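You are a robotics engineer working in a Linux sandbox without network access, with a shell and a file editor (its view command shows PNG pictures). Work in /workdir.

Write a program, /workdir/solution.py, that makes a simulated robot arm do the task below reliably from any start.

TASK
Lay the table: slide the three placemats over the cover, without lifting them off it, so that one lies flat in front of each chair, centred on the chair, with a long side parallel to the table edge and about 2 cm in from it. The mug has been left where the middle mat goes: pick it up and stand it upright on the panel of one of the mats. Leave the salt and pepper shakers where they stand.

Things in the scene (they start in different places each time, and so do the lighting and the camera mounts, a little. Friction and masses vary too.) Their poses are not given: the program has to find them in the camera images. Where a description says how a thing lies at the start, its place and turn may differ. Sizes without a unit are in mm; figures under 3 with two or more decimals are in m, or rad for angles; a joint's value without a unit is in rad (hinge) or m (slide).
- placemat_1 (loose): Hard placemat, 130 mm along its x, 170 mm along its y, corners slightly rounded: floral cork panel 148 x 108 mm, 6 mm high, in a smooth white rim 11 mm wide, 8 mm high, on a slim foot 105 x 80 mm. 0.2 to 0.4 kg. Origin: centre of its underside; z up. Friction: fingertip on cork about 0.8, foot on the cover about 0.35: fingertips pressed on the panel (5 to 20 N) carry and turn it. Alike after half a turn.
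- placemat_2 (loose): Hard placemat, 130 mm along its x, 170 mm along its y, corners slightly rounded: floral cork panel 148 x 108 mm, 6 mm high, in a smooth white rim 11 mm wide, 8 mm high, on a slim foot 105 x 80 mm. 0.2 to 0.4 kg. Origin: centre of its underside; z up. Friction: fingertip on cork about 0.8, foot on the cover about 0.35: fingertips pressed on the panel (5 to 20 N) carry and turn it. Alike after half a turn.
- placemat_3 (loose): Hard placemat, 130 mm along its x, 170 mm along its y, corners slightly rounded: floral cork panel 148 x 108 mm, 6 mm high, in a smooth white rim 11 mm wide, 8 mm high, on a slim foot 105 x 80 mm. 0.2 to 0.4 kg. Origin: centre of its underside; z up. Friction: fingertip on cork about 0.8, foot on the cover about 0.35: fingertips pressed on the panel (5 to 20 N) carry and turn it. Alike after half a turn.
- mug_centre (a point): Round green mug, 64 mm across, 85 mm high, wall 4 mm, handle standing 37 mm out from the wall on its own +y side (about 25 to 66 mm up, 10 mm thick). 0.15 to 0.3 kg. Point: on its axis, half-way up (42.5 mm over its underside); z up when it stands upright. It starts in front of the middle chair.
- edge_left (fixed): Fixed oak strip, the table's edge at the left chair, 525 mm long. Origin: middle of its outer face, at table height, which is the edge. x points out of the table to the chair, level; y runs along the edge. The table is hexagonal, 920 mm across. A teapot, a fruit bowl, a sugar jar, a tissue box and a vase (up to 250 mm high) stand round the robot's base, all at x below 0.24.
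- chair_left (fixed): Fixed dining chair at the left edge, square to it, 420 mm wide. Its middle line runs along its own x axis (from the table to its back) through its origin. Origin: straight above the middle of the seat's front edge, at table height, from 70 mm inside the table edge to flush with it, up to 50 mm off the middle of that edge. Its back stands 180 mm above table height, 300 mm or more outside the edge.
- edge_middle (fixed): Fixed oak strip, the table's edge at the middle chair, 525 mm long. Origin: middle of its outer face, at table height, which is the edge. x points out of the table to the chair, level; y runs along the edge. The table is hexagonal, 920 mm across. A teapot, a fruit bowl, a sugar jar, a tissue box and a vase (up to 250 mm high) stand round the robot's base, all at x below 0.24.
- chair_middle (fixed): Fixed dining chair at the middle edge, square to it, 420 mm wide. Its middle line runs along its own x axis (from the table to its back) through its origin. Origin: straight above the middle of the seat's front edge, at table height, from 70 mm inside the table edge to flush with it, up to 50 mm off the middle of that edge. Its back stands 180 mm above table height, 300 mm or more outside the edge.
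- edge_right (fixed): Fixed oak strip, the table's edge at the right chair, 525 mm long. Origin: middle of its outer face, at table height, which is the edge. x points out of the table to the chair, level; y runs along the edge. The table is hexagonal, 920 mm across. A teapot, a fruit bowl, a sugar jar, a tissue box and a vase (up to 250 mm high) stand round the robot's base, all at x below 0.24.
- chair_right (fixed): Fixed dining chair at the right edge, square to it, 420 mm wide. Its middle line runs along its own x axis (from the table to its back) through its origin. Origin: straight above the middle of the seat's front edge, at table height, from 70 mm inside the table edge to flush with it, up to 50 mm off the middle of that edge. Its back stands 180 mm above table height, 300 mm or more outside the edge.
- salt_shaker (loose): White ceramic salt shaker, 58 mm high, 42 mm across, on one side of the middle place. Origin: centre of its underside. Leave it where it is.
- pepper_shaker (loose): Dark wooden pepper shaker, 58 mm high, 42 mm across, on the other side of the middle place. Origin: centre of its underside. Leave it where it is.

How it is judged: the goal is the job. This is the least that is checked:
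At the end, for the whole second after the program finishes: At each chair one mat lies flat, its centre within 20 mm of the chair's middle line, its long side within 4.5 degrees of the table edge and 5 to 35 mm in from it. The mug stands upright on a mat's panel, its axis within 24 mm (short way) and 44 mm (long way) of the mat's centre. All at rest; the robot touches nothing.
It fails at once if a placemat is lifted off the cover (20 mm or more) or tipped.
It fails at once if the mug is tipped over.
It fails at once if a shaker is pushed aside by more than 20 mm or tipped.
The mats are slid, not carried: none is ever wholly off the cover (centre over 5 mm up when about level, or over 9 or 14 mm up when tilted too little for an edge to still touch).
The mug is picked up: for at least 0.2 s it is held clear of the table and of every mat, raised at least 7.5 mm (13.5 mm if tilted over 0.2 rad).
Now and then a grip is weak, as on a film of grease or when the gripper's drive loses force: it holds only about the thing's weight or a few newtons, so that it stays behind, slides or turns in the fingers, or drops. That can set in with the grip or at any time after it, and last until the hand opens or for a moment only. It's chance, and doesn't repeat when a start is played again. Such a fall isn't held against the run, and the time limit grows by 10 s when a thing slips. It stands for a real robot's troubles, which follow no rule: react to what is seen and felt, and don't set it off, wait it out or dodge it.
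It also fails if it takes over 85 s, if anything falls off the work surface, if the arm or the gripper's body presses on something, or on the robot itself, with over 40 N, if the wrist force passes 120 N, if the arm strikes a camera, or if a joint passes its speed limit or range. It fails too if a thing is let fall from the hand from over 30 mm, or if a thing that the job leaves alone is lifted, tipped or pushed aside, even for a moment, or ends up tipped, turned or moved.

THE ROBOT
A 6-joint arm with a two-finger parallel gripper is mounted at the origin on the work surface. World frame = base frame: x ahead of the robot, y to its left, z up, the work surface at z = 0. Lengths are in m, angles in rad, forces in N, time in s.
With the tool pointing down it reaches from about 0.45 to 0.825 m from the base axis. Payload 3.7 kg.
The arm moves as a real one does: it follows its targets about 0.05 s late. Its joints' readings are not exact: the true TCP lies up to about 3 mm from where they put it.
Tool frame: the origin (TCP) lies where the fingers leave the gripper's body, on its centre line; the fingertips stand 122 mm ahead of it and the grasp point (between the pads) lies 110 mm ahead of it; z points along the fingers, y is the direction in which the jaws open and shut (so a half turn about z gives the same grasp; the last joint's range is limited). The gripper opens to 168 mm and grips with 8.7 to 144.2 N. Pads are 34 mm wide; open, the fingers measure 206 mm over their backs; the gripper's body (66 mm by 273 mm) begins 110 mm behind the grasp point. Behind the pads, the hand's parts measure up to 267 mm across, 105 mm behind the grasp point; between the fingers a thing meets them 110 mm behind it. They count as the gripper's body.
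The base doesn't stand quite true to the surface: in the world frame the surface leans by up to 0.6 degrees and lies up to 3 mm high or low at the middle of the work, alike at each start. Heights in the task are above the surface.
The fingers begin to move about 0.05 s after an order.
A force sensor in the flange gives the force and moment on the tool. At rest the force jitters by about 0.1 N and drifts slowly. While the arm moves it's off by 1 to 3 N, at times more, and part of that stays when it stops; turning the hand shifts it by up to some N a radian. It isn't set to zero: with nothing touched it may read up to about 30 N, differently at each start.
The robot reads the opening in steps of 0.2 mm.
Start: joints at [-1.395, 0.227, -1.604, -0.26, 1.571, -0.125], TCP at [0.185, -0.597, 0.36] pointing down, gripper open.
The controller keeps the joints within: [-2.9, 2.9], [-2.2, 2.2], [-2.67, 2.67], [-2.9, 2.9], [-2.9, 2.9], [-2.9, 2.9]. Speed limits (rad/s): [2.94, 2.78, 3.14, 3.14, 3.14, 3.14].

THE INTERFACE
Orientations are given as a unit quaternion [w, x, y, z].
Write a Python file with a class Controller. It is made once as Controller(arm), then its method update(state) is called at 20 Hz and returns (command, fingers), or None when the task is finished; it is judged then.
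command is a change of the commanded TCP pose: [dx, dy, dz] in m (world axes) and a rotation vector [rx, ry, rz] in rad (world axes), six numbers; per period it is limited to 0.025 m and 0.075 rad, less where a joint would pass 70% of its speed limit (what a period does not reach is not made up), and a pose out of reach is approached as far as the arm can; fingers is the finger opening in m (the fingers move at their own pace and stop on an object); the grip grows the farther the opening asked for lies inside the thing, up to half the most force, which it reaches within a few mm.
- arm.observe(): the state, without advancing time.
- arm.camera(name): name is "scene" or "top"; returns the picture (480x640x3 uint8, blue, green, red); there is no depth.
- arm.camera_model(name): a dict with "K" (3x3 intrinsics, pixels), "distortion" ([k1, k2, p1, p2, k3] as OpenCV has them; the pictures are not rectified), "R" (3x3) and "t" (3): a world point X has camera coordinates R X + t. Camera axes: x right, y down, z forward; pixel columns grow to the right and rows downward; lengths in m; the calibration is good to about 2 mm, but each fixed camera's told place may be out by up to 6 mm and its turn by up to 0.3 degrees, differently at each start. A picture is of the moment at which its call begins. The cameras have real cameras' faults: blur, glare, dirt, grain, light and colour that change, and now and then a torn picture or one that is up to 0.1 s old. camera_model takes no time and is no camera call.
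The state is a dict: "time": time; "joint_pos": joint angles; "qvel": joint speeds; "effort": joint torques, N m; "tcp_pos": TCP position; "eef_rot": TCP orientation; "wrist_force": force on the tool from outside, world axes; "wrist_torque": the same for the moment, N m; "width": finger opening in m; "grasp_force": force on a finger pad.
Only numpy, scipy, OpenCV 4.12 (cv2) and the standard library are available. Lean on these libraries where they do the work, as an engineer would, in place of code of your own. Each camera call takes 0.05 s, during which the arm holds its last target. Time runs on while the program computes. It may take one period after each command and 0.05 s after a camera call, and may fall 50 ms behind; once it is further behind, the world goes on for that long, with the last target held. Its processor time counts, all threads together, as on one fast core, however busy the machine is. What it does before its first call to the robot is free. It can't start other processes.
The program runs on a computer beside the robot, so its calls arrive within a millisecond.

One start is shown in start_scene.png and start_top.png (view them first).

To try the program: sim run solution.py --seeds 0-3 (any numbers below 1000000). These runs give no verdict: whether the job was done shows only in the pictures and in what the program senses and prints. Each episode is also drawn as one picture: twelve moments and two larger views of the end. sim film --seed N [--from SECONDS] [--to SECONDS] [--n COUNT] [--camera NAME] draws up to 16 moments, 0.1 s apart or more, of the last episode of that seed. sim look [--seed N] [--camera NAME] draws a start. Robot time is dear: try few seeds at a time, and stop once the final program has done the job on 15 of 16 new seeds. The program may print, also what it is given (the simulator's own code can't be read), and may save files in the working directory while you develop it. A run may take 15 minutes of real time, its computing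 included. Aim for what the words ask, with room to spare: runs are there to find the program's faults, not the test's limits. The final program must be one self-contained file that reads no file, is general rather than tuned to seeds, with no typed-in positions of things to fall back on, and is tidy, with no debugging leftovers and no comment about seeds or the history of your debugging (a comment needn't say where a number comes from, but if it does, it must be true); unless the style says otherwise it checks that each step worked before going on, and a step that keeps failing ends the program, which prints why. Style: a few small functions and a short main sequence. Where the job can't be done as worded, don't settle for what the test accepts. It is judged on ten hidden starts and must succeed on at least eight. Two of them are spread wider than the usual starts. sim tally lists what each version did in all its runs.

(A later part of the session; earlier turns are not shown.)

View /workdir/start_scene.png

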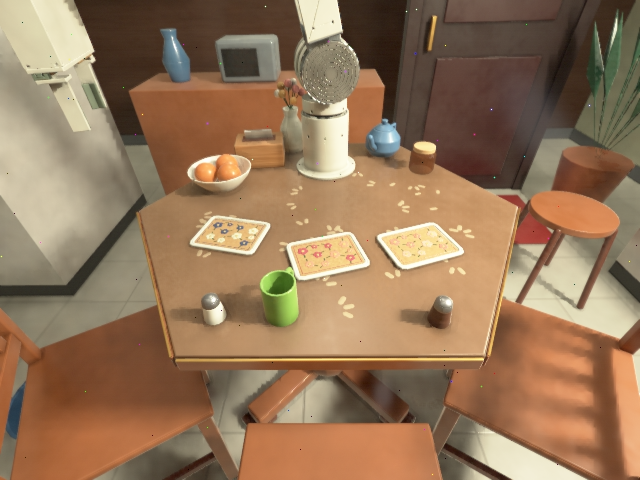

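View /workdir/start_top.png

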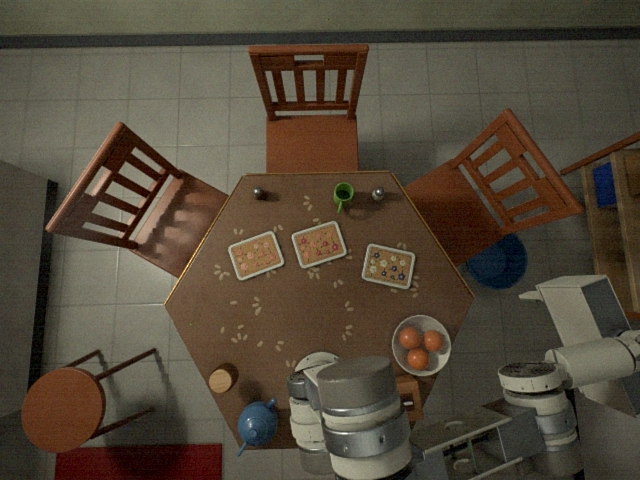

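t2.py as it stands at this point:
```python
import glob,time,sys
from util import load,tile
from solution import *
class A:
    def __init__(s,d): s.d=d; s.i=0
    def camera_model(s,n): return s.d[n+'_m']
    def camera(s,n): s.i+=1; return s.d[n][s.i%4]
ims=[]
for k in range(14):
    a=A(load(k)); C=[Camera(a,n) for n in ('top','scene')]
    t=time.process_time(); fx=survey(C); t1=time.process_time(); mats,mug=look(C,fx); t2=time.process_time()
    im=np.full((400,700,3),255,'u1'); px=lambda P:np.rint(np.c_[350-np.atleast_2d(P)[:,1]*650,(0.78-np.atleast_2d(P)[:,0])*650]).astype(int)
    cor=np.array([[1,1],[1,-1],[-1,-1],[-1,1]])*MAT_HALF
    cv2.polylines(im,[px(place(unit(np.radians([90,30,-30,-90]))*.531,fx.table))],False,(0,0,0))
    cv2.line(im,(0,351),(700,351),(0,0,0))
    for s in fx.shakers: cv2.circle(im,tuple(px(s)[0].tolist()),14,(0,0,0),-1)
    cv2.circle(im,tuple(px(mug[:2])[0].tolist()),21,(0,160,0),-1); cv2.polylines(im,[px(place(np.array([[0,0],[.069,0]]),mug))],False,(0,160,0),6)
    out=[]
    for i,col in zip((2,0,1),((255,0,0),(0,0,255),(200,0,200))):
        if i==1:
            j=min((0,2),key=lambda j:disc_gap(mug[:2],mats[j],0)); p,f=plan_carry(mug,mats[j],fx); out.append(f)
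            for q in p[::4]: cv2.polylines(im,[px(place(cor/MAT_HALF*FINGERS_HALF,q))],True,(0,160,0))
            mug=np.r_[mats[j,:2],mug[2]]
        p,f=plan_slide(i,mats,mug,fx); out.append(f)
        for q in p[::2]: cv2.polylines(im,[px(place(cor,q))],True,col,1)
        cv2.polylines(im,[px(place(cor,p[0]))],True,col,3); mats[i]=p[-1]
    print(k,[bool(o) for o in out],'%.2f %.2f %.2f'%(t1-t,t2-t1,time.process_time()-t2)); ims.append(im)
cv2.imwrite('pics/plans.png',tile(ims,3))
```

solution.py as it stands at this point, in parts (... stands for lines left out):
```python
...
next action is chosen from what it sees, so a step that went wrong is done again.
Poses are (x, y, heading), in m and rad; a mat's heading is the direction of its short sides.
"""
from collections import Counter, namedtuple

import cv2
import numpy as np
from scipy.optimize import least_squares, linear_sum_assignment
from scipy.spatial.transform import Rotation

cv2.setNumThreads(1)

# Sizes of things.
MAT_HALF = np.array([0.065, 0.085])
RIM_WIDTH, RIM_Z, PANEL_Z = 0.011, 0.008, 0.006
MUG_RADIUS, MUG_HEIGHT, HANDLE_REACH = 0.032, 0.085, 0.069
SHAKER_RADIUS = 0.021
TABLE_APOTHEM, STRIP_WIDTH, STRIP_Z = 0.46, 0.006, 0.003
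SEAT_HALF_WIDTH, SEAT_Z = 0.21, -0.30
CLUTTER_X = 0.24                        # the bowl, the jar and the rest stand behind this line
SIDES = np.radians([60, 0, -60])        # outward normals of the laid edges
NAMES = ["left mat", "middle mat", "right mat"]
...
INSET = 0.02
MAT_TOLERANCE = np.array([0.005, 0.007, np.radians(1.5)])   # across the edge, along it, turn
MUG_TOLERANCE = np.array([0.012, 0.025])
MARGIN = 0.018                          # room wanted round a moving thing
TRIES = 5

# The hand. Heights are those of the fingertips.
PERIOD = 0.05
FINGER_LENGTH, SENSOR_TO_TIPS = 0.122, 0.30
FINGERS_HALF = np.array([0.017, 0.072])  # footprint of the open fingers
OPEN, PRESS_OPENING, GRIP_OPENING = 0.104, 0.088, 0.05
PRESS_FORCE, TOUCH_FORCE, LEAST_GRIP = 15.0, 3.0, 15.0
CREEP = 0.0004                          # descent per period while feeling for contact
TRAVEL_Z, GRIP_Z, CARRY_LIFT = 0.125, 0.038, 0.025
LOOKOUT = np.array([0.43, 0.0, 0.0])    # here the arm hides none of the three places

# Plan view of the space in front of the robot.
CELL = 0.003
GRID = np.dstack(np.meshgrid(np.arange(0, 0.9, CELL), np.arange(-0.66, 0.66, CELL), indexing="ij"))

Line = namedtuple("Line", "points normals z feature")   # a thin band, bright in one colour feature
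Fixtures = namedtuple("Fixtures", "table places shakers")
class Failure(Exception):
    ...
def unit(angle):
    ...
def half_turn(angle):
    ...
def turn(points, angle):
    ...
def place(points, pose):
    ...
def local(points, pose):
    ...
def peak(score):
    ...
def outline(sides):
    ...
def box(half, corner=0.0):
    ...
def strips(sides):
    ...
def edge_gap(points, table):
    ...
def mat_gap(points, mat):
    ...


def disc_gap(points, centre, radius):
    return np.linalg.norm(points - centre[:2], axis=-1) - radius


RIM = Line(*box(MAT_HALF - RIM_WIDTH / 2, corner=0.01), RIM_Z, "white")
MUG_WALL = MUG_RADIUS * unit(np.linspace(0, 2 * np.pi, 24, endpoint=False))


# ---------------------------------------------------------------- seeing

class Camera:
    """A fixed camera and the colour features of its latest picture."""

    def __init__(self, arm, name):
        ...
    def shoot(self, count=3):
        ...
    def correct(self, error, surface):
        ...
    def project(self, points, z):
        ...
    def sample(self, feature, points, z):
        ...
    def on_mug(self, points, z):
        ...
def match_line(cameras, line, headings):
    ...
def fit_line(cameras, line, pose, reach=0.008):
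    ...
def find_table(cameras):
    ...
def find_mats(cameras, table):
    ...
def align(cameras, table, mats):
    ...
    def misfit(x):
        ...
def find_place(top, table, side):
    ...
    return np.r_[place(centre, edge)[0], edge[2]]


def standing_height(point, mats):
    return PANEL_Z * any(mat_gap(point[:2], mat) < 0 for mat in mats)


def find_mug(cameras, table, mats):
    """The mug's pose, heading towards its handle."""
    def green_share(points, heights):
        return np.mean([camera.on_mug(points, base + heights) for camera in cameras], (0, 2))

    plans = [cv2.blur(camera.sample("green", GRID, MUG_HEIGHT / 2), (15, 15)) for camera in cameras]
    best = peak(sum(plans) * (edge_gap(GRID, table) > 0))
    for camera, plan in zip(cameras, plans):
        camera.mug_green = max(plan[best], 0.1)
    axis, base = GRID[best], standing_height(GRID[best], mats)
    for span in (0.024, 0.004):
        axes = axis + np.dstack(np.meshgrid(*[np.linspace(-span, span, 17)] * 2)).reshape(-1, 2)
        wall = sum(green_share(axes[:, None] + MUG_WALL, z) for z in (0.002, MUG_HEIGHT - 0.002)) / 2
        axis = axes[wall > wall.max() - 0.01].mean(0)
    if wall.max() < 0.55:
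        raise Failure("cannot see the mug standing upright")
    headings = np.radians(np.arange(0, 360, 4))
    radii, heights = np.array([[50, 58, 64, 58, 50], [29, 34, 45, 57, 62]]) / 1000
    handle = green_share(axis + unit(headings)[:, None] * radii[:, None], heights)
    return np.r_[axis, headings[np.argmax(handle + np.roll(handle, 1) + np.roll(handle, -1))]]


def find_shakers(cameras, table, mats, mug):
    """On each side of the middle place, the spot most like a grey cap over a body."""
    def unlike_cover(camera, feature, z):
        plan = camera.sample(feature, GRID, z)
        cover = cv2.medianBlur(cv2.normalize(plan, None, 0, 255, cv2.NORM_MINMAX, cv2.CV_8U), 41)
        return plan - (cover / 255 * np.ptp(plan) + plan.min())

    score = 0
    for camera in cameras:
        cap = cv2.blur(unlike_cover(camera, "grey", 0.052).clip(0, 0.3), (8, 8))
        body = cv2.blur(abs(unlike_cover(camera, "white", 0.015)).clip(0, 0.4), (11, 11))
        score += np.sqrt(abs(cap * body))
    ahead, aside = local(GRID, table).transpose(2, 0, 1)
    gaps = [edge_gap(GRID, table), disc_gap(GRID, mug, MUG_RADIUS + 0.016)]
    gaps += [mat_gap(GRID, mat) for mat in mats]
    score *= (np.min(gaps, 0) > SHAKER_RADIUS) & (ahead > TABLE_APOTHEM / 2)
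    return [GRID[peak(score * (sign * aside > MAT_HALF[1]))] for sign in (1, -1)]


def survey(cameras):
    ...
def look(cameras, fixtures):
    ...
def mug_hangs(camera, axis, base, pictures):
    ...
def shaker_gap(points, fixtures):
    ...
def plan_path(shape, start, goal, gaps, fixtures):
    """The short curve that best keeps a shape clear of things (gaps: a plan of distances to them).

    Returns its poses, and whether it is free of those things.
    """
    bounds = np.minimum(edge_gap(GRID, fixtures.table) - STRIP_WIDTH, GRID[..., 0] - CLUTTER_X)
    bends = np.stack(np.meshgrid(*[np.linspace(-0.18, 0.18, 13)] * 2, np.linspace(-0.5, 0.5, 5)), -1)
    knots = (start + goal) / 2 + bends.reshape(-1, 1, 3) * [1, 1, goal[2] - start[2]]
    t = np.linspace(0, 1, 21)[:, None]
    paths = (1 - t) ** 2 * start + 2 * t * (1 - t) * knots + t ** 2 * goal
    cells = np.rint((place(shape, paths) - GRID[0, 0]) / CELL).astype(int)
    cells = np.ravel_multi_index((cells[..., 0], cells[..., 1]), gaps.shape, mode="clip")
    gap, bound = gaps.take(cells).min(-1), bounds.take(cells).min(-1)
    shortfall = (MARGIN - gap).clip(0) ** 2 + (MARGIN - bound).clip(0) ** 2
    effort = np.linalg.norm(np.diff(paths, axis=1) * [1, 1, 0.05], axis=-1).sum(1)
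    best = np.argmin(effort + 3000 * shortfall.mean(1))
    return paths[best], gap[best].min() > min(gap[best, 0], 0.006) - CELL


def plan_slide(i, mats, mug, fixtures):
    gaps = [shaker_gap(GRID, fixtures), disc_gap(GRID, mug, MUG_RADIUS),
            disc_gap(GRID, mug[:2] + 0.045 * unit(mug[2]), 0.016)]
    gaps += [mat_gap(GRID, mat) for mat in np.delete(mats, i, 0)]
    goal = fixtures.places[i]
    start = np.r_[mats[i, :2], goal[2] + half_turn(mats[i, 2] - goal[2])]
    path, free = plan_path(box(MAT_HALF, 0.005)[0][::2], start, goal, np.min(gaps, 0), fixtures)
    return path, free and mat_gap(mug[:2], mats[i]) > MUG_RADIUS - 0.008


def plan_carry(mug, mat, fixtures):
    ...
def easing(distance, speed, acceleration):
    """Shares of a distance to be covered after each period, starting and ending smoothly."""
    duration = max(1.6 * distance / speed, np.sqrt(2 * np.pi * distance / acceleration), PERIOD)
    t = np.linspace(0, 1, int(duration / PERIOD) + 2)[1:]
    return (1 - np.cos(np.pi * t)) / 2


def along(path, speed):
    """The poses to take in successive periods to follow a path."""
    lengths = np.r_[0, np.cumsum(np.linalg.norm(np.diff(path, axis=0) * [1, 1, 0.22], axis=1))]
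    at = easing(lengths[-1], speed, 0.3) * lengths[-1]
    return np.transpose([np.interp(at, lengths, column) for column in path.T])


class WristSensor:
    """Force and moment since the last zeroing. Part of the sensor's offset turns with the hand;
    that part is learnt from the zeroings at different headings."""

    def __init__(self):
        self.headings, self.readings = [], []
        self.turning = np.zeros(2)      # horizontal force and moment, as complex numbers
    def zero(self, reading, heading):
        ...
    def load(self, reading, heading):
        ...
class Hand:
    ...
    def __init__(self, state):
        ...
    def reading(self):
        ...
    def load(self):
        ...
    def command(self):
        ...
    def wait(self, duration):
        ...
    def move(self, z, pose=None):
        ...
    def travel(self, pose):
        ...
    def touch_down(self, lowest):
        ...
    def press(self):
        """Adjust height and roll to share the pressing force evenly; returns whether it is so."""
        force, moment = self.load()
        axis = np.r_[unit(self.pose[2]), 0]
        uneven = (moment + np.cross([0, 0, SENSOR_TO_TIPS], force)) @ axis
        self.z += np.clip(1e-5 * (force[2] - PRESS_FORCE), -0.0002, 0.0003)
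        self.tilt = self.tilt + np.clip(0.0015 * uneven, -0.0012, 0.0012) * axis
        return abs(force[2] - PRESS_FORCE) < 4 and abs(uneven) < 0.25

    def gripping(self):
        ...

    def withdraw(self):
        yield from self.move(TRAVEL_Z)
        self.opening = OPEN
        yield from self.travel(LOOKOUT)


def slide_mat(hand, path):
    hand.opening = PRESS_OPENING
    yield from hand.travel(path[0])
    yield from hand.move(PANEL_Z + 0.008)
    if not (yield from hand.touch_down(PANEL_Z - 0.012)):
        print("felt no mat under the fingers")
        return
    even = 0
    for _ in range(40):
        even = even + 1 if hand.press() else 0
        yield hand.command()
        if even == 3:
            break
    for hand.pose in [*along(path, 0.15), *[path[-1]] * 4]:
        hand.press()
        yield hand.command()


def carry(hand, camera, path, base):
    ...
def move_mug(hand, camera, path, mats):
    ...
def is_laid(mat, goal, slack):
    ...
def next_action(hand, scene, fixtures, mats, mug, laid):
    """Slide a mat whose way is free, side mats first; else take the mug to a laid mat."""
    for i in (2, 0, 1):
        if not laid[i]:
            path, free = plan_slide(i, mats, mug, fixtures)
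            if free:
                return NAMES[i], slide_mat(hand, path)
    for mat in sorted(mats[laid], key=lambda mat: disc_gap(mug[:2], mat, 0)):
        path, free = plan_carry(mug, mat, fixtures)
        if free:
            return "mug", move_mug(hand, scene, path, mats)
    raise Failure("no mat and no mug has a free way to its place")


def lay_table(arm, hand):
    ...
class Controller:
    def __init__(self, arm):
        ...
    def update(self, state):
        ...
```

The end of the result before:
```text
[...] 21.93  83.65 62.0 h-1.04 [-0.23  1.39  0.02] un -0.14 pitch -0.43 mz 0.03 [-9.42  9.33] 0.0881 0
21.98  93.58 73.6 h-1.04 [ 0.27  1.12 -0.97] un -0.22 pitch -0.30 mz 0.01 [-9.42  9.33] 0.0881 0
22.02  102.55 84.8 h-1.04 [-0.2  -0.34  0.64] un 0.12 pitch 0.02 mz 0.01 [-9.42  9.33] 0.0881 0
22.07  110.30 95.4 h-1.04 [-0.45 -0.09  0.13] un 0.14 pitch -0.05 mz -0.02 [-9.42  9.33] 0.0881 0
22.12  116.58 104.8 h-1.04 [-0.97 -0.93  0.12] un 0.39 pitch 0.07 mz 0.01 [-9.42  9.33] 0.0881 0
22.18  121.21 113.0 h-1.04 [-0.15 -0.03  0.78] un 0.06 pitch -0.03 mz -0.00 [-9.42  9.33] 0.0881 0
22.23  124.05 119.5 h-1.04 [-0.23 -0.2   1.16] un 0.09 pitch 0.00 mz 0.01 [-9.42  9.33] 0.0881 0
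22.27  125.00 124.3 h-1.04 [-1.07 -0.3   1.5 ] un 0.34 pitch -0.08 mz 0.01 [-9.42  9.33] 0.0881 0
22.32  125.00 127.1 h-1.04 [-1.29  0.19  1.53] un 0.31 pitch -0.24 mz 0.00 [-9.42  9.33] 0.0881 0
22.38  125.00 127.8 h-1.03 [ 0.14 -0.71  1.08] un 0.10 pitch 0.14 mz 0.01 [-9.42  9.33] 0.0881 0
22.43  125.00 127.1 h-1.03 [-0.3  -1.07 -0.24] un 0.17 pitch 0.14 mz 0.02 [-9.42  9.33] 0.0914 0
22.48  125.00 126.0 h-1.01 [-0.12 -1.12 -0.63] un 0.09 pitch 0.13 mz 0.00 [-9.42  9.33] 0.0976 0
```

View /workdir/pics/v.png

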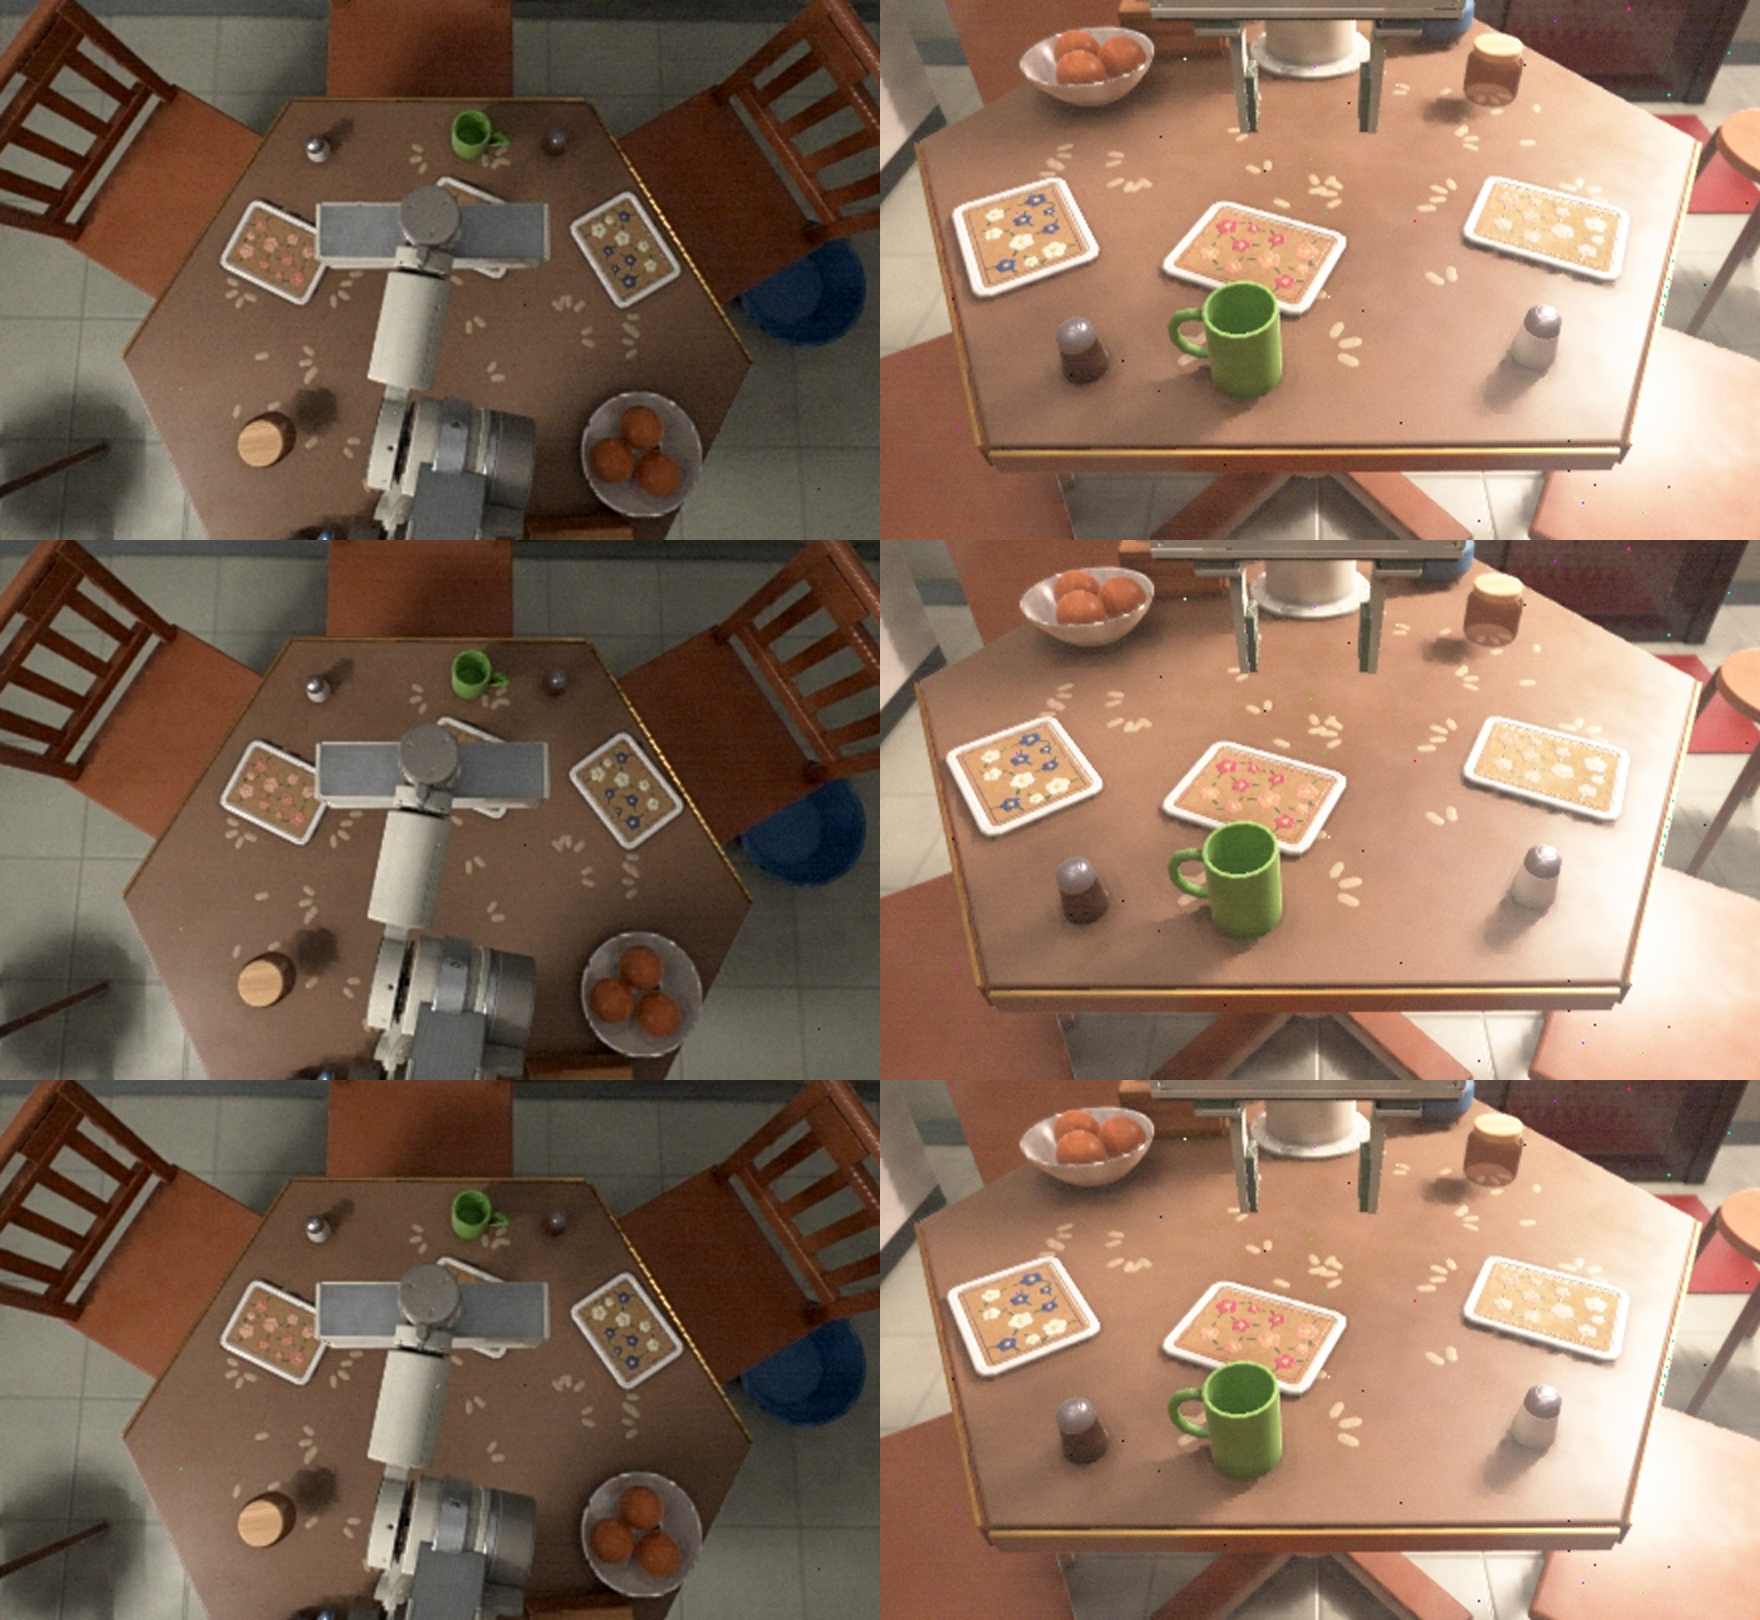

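```bash
cd /workdir; python3 - <<'E'
s=open('solution.py').read()
def rep(a,b):
    global s
    assert s.count(a)==1,a
    s=s.replace(a,b)
def cut(a,b,new):
    global s
    i=s.index(a); j=s.index(b,i); s=s[:i]+new+s[j:]
cut('def find_mug(','def find_shakers','''def find_mug(cameras, table, mats):
    """The mug's pose, heading towards its handle."""
    plans = [cv2.blur(camera.sample("green", GRID, MUG_HEIGHT / 2), (15, 15)) for camera in cameras]
    best = peak(sum(plans) * (edge_gap(GRID, table) > 0))
    for camera, plan in zip(cameras, plans):
        camera.mug_green = camera.mug_green or max(plan[best], 0.1)
    axis, base = GRID[best], standing_height(GRID[best], mats)
    for span in (0.024, 0.004):
        axes = axis + np.dstack(np.meshgrid(*[np.linspace(-span, span, 17)] * 2)).reshape(-1, 2)
        shares = np.array([camera.on_mug(axes[:, None] + MUG_RINGS, base + MUG_RINGS_Z).mean(1)
                           for camera in cameras])
        axis = axes[shares.mean(0) > shares.mean(0).max() - 0.01].mean(0)
    if shares.max() < 0.6:
        raise Failure("cannot see the mug standing upright")
    return np.r_[axis, find_handle(cameras, axis, base)]


def find_handle(cameras, axis, base):
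    """The heading at which most green is seen outside the outline of the mug's body."""
    headings = np.radians(np.arange(0, 360, 4))
    radii, heights = np.array([[50, 58, 64, 58, 50], [29, 34, 45, 57, 62]]) / 1000
    points = axis + unit(headings)[:, None] * radii[:, None]
    score = 0
    for camera in cameras:
        body = cv2.convexHull(camera.project(axis + MUG_RINGS, base + MUG_RINGS_Z).astype(np.float32))
        outside = [[cv2.pointPolygonTest(body, pixel, True) < -2 for pixel in pixels]
                   for pixels in camera.project(points, base + heights).tolist()]
        score += ((camera.on_mug(points, base + heights) - 0.2) * outside).sum(1)
    return headings[np.argmax(score + np.roll(score, 1) + np.roll(score, -1))]


''')
rep('''MUG_WALL = MUG_RADIUS * unit(np.linspace(0, 2 * np.pi, 24, endpoint=False))
''','''MUG_WALL = MUG_RADIUS * unit(np.linspace(0, 2 * np.pi, 24, endpoint=False))
MUG_RINGS, MUG_RINGS_Z = np.vstack([MUG_WALL] * 2), np.repeat([0.002, MUG_HEIGHT - 0.002], 24)
''')
cut('    shortfall = ','def plan_slide','''    crowding = ((MARGIN - gap).clip(0) ** 2 + (MARGIN - bound).clip(0) ** 2) / 0.005 ** 2
    steps = np.linalg.norm(np.gradient(paths, axis=1) * [1, 1, 0.08], axis=-1)
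    free = gap.min(1) > min(gap[0, 0], 0.006) - CELL
    best = np.lexsort([(steps * (1 + crowding)).sum(1), ~free])[0]
    return paths[best], free[best]


''')
rep("t = np.linspace(0, 1, 21)[:, None]","t = np.linspace(0, 1, 25)[:, None]")
cut('def along(','class WristSensor','''def along(path, speed):
    """The poses to take in successive periods to follow a path."""
    length = np.linalg.norm(np.diff(path, axis=0) * [1, 1, 0.18], axis=1).sum()
    return make_interp_spline(np.linspace(0, 1, len(path)), path, k=1)(easing(length, speed, 0.2))


''')
rep("from scipy.optimize","from scipy.interpolate import make_interp_spline\nfrom scipy.optimize")
rep('''returns whether it is so."""''','''returns how far off it is,
        where 1 means that one finger is about to lose hold."""''')
rep("return abs(force[2] - PRESS_FORCE) < 4 and abs(uneven) < 0.25","return abs(1 - force[2] / PRESS_FORCE) + abs(uneven) / (PRESS_FORCE * PRESS_OPENING / 2)")
rep("15.0, 3.0, 15.0","16.0, 3.0, 15.0")
cut('def slide_mat','def carry','''def drag(hand, path):
    """Follow a path while pressing, slowing down whenever the press is weak or uneven."""
    poses = along(path, 0.15)
    schedule = make_interp_spline(np.arange(len(poses)), poses, k=1)
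    progress, pace = 0.0, 0.0
    while progress < len(poses) + 2:
        pace += 0.3 * (np.interp(hand.press(), [0.5, 1], [1, 0.3]) - pace)
        progress += pace
        hand.pose = schedule(min(progress, len(poses) - 1))
        yield hand.command()


def slide_mat(hand, camera, path):
    hand.opening = PRESS_OPENING
    yield from hand.travel(path[0])
    yield from hand.move(PANEL_Z + 0.008)
    if not (yield from hand.touch_down(PANEL_Z - 0.012)):
        print("felt no mat under the fingers")
        return
    for step in range(30):
        if hand.press() < 0.4 and step > 3:
            break
        yield hand.command()
    yield from drag(hand, path)
    goal = path[-1]
    for _ in range(3):      # make up for any slip before letting go
        camera.shoot()
        mat, seen = fit_line([camera], RIM, goal, 0.02)
        if seen < 0.5 or is_laid(mat, goal, 0.6):
            return
        wanted = np.r_[place(local(hand.pose[:2], mat), goal)[0], hand.pose[2] + goal[2] - mat[2]]
        yield from drag(hand, np.array([hand.pose, wanted]))


''')
rep("slide_mat(hand, path)","slide_mat(hand, scene, path)")
rep("LOOKOUT = np.array([0.43","LOOKOUT = np.array([0.41")
rep("TRIES = 5","TRIES = 4")
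open('solution.py','w').write(s)
E
cat >> dbg_tail.py <<'E'
_fl=fit_line
def fit_line(c,l,p,reach=.008):
    r=_fl(c,l,p,reach)
    if len(c)==1 and len(_L)>0: print('     trim %.1f'%_H[0].state['time'],np.r_[local(r[0][:2],p)*1000,np.degrees(r[0][2]-p[2])],'%.2f'%r[1])
    return r
E
sed -i 's/    print(k,\[bool/    print(k,H,[bool/; s/    im=np.full/    H=round(np.degrees(mug[2])); im=np.full/' t2.py; OMP_NUM_THREADS=1 python3 t2.py; cat solution.py dbg_tail.py > dbg.py; sim run dbg.py --seeds 6-7
```

View /workdir/pics/plans.png

```text
0 152 [True, True, True, True] 1.17 0.25 0.42
1 280 [True, True, True, True] 0.93 0.25 0.41
2 116 [True, True, True, True] 0.77 0.25 0.42
3 0 [True, True, True, True] 0.83 0.26 0.42
4 180 [True, True, True, True] 0.82 0.29 0.43
5 328 [True, True, True, True] 0.82 0.26 0.42
6 264 [True, True, True, True] 0.98 0.27 0.43
7 268 [True, True, True, True] 0.88 0.27 0.44
8 112 [True, True, True, True] 0.88 0.27 0.42
9 236 [True, True, True, True] 0.85 0.28 0.44
10 28 [True, True, True, True] 0.89 0.27 0.41
11 140 [True, True, True, True] 0.90 0.27 0.47
12 308 [True, True, True, True] 1.50 0.68 0.65
13 80 [True, True, True, True] 1.51 0.48 0.44
seed 6: ran (54.84 s, 1.19 s of it while the program computed)
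  peaks (forces smoothed over 0.04 s; joint_speed as a share of its limit): {'wrist_N': 22.79, 'joint_speed': 0.4}
  printed:
    id 80105
    0.0 [-50.1 -15.8 -85.2] [-152.7 -104.8  -24. ] [-70.4 -48.   66.2] mug [137.5  61.4] 264.0
       -> right mat
         touch True 0.8 tilt [0. 0. 0.]
         trim 11.1 [-6.7  4.8  1.8] 0.83
         trim 12.1 [0.2 0.8 0.1] 0.85
    15.4 [-50.4 -15.7 -85.6] [-153.1 -104.5  -23.5] [-0.6  0.9  0.7] mug [138.4  60. ] 264.0
       -> left mat
         touch True 2.4 tilt [-10.6  11.1   0. ]
         trim 24.9 [-0.9 -3.4 -0.3] 0.84
    28.1 [-1.8 -1.  -0.6] [-152.7 -104.5  -23.4] [-0.6  0.9  0.7] mug [138.1  59.9] 264.0
       -> mug
    (1: 0 0.66) (1: 0 0.66) (1: 0 0.67) (1: 1 0.67) (1: 3 0.69) (1: 2 0.71) (1: 3 0.71) (1: 3 0.73) (1: 4 0.74) (1: 4 0.70) (1: 6 0.70) (1: 4 0.72) (1: 5 0.75)      touch True 45.4 tilt [-2.1  9.7  0. ]
    42.6 [-1.8 -1.  -0.6] [-152.6 -104.6  -24. ] [-0.1  0.5  0.7] mug [1.2 3. ] 264.0
       -> middle mat
         touch True 0.8 tilt [-2.1  9.7  0. ]
         trim 50.6 [ 0.5 -2.3 -0.1] 0.89
    53.1 [-1.7 -1.  -0.7] [-0.3 -2.7  0. ] [-0.3  0.4  0.7] mug [1.3 3.1] 264.0
    the table is laid
seed 7: ran (70.74 s, 1.79 s of it while the program computed)
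  peaks (forces smoothed over 0.04 s; joint_speed as a share of its limit): {'wrist_N': 28.18, 'joint_speed': 0.33}
  printed:
    id 42402
    0.0 [-49.7 111.6 -73.2] [-126.8  -67.3  -14.9] [-60.1   6.8  85.5] mug [  7.5 164.2] 268.0
       -> right mat
         touch True 0.8 tilt [0. 0. 0.]
         trim 11.3 [-7.   2.3  0.1] 0.99
         trim 12.2 [ 0.1 -0.9 -0.5] 0.99
    15.5 [-49.7 111.6 -73.2] [-126.9  -67.2  -14.8] [0.3 0.5 0.1] mug [  7.8 164.1] 268.0
       -> left mat
         touch True 3.2 tilt [-9.8  9.2  0. ]
         trim 26.4 [-0.8  1.  -0.8] 1.00
    29.7 [-1.4  1.4 -1.4] [-127.   -67.5  -14.7] [0.3 0.5 0.1] mug [  8.1 164.4] 268.0
       -> mug
    (1: 0 0.68) (1: 0 0.68) (1: 0 0.67) (1: 0 0.69) (1: 0 0.68) (1: 0 0.61) (1: 0 0.57) (1: 0 0.52) (1: 0 0.51) (1: 1 0.51) (1: 0 0.49)      touch True 47.0 tilt [-9.8  7.2  0. ]
    43.3 [-0.7  1.4 -3.1] [-127.2  -67.3  -14.5] [0.3 0.5 0.1] mug [-2.1  3.1] 264.0
       -> middle mat
         touch True 0.8 tilt [-9.8  7.2  0. ]
         trim 50.9 [ 0.3 -3.2 -0.5] 0.98
    53.4 [-0.7  1.4 -3.1] [ 0.1 -2.1 -1. ] [0.3 0.5 0.1] mug [-2.   3.2] 264.0
       -> mug
    (1: 0 0.69) (1: 0 0.65) (1: 0 0.68) (1: 0 0.69) (1: 0 0.75) (1: 0 0.74) (1: 0 0.71) (1: 0 0.70) (1: 0 0.68) (1: 1 0.67) (1: 0 0.65) (1: 0 0.62) (1: 0 0.62) (1: 0 0.61) (1: 0 0.61)      touch True 43.0 tilt [-1.2  4.8  0. ]
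    69.0 [-1.4  1.4 -1.4] [ 1.3 -2.6 -0.4] [0.3 0.5 0.1] mug [-1.4  1.7] 268.0
    the table is laid
seed 6 drawn, picture: /workdir/pics/film_23_6.png
seed 7 drawn, picture: /workdir/pics/film_23_7.png
2 run
```

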